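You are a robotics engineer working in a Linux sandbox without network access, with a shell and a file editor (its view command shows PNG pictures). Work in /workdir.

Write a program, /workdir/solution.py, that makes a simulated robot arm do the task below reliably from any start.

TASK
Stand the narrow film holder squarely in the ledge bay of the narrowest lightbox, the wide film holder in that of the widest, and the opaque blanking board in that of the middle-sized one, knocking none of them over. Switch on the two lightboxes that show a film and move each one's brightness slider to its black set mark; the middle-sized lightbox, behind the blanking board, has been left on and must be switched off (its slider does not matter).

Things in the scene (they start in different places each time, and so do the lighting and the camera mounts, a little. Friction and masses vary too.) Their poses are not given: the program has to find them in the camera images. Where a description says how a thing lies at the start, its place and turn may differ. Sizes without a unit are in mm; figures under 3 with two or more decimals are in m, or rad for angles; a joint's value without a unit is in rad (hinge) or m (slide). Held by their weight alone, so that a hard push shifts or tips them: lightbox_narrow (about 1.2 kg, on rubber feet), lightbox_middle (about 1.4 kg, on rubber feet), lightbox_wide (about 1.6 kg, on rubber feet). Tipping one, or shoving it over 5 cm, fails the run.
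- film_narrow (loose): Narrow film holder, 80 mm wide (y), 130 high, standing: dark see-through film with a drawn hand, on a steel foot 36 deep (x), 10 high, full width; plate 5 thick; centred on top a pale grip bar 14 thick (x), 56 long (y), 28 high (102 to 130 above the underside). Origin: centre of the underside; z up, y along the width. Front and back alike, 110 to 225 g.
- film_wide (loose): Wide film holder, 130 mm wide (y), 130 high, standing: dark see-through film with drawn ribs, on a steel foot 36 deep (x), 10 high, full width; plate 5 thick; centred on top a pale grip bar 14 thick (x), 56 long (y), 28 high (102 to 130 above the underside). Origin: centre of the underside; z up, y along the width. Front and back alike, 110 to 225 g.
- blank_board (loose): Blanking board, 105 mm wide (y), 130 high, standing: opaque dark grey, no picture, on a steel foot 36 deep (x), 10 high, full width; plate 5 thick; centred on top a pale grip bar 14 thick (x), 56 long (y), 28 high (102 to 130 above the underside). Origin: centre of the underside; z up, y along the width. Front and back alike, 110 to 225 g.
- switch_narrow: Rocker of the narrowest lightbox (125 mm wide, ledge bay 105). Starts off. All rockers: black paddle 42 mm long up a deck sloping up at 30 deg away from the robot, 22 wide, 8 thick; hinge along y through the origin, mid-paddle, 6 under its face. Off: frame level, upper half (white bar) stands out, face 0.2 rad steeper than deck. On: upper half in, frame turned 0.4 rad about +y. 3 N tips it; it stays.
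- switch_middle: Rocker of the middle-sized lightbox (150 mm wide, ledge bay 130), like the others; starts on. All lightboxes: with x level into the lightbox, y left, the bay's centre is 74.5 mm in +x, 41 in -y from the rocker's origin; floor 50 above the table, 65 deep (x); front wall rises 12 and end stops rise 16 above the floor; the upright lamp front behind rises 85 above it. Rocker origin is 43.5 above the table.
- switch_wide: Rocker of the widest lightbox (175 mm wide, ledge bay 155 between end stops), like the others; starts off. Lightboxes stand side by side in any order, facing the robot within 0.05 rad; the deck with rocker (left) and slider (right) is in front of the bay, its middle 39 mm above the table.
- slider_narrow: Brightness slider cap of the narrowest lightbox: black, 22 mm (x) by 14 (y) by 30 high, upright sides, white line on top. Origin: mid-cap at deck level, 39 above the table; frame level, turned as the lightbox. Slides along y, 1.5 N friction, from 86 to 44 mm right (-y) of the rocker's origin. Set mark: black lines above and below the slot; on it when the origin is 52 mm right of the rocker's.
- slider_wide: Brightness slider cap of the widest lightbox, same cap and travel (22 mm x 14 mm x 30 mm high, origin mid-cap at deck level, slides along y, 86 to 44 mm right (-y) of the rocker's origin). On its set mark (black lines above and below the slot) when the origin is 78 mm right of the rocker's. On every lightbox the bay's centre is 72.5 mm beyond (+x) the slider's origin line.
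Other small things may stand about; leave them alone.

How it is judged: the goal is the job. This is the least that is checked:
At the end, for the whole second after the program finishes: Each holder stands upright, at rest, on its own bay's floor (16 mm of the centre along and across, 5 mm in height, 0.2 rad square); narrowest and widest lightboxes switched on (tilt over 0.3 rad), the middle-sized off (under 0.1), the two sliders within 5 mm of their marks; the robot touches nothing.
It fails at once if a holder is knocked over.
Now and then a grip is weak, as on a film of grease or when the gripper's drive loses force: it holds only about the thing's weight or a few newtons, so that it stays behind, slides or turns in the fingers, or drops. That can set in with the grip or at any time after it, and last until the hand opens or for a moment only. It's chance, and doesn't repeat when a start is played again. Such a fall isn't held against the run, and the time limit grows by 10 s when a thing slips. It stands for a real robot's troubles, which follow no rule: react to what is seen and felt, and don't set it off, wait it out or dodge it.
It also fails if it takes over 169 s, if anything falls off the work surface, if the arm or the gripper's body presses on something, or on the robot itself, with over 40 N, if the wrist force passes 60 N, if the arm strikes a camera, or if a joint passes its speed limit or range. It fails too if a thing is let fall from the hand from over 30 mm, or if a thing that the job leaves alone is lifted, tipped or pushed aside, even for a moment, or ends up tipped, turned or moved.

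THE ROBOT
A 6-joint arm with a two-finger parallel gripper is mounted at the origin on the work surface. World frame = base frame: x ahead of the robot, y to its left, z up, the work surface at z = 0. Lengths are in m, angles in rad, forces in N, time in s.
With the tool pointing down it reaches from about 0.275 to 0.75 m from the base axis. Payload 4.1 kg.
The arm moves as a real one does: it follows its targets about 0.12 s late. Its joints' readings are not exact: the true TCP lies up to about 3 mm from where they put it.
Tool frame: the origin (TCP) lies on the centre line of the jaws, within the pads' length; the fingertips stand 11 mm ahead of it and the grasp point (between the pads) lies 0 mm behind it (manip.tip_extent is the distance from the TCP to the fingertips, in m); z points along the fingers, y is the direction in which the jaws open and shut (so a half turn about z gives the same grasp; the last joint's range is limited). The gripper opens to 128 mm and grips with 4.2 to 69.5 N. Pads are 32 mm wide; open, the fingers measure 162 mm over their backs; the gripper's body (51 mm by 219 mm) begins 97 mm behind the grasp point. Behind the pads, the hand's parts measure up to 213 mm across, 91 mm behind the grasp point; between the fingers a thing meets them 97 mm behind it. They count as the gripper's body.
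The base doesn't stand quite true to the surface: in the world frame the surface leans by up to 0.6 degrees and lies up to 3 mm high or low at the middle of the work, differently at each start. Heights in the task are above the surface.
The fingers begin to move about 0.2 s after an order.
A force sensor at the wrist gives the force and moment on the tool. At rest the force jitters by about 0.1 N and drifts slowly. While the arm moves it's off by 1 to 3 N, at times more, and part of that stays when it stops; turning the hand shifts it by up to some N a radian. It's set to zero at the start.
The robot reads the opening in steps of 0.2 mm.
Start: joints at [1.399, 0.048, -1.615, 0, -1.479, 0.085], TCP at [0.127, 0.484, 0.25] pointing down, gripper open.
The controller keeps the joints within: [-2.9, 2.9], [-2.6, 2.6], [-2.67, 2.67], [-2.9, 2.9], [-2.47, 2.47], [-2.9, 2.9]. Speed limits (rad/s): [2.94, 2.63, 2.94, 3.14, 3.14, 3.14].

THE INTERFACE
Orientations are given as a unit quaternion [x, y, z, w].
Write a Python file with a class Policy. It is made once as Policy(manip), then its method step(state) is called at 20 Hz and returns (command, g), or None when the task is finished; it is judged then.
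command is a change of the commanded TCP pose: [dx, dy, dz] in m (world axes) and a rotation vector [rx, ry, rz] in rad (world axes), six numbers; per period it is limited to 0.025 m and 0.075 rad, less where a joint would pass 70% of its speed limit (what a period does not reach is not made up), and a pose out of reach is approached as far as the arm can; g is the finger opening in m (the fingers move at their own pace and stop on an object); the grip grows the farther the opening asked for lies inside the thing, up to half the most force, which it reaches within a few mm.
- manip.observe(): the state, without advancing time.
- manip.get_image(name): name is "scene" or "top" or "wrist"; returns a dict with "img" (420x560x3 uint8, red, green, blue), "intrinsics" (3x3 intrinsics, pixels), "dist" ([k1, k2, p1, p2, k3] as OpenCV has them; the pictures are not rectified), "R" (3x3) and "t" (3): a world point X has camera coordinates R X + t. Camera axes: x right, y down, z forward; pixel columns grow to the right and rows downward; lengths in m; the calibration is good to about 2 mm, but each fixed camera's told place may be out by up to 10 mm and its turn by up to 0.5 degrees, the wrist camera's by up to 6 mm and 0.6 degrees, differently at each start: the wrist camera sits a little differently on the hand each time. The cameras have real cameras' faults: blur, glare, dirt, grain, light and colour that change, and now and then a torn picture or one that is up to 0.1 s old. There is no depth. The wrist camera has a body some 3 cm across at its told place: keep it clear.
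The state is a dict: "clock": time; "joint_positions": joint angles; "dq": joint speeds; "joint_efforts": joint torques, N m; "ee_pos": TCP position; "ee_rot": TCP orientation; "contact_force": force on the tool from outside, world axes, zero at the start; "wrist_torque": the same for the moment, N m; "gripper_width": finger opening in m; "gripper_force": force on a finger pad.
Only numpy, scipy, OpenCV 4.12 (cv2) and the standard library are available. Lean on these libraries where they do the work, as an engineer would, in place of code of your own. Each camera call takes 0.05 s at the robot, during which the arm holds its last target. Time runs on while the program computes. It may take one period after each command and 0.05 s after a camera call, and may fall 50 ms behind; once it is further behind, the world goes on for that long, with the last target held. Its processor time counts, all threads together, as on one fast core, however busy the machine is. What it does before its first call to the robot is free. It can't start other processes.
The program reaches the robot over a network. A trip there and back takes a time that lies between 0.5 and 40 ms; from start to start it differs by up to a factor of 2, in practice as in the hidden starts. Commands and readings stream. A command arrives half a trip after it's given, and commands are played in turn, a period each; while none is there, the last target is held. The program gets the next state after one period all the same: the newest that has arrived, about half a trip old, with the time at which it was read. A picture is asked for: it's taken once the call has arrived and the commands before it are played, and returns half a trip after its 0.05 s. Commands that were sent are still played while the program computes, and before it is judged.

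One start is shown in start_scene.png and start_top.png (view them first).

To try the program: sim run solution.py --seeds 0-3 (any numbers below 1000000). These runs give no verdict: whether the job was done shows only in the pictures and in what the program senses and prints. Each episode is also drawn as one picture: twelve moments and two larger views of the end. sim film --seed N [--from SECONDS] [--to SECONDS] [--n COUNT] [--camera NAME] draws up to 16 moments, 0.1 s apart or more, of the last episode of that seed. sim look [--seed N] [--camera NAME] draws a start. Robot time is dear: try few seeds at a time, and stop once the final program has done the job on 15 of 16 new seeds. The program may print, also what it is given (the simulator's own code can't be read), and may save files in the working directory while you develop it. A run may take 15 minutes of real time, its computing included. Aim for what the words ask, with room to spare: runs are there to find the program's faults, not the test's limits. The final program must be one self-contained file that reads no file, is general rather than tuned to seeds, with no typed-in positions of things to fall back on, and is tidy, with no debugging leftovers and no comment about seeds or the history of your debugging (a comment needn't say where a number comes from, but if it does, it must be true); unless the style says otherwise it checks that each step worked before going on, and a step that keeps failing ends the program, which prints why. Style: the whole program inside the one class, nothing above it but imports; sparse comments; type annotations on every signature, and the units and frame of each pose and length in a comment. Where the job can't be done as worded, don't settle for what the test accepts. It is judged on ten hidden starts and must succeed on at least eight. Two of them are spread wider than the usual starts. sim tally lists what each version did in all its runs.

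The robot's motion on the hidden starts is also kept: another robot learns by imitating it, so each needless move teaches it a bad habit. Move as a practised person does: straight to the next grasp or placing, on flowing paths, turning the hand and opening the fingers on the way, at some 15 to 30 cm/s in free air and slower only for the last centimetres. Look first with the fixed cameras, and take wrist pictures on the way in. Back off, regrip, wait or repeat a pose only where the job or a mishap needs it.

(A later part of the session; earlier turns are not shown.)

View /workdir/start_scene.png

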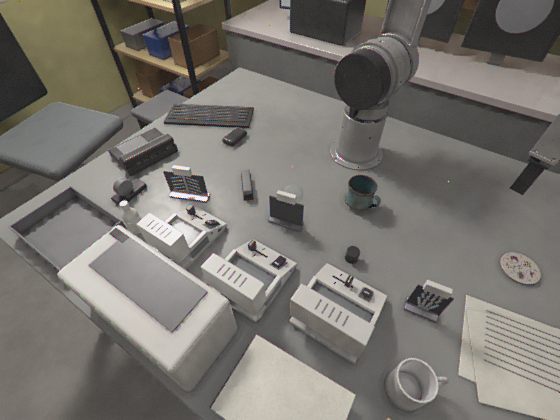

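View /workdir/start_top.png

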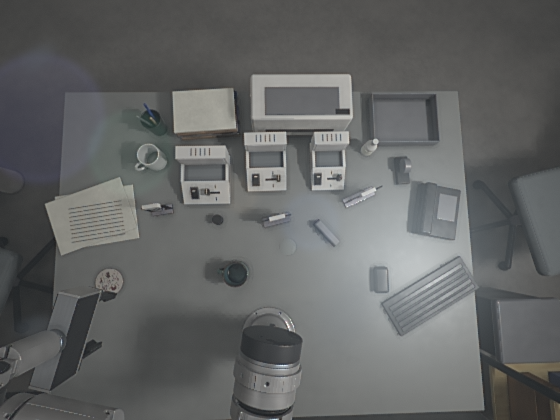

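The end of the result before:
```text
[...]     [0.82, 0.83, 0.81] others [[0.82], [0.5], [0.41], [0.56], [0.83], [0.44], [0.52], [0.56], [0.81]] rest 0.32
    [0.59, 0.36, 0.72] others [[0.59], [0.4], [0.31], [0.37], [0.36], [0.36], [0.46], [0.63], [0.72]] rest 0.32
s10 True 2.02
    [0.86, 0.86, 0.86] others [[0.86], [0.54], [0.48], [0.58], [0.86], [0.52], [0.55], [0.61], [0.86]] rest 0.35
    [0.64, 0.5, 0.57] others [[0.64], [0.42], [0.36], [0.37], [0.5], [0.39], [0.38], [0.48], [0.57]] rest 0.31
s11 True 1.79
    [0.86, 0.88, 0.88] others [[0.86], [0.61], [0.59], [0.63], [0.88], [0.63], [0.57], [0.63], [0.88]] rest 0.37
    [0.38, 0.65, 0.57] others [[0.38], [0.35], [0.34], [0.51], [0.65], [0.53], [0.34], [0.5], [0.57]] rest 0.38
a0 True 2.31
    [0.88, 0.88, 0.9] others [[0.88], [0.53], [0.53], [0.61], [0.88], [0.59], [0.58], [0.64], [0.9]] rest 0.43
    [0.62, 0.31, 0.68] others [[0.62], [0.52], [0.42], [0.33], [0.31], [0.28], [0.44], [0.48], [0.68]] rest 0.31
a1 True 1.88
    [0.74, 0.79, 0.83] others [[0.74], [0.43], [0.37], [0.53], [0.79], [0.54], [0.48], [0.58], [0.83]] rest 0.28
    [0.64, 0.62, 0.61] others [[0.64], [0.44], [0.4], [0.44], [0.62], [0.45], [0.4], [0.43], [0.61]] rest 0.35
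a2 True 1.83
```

View /workdir/pics/m2.png

View /workdir/pics/m.png

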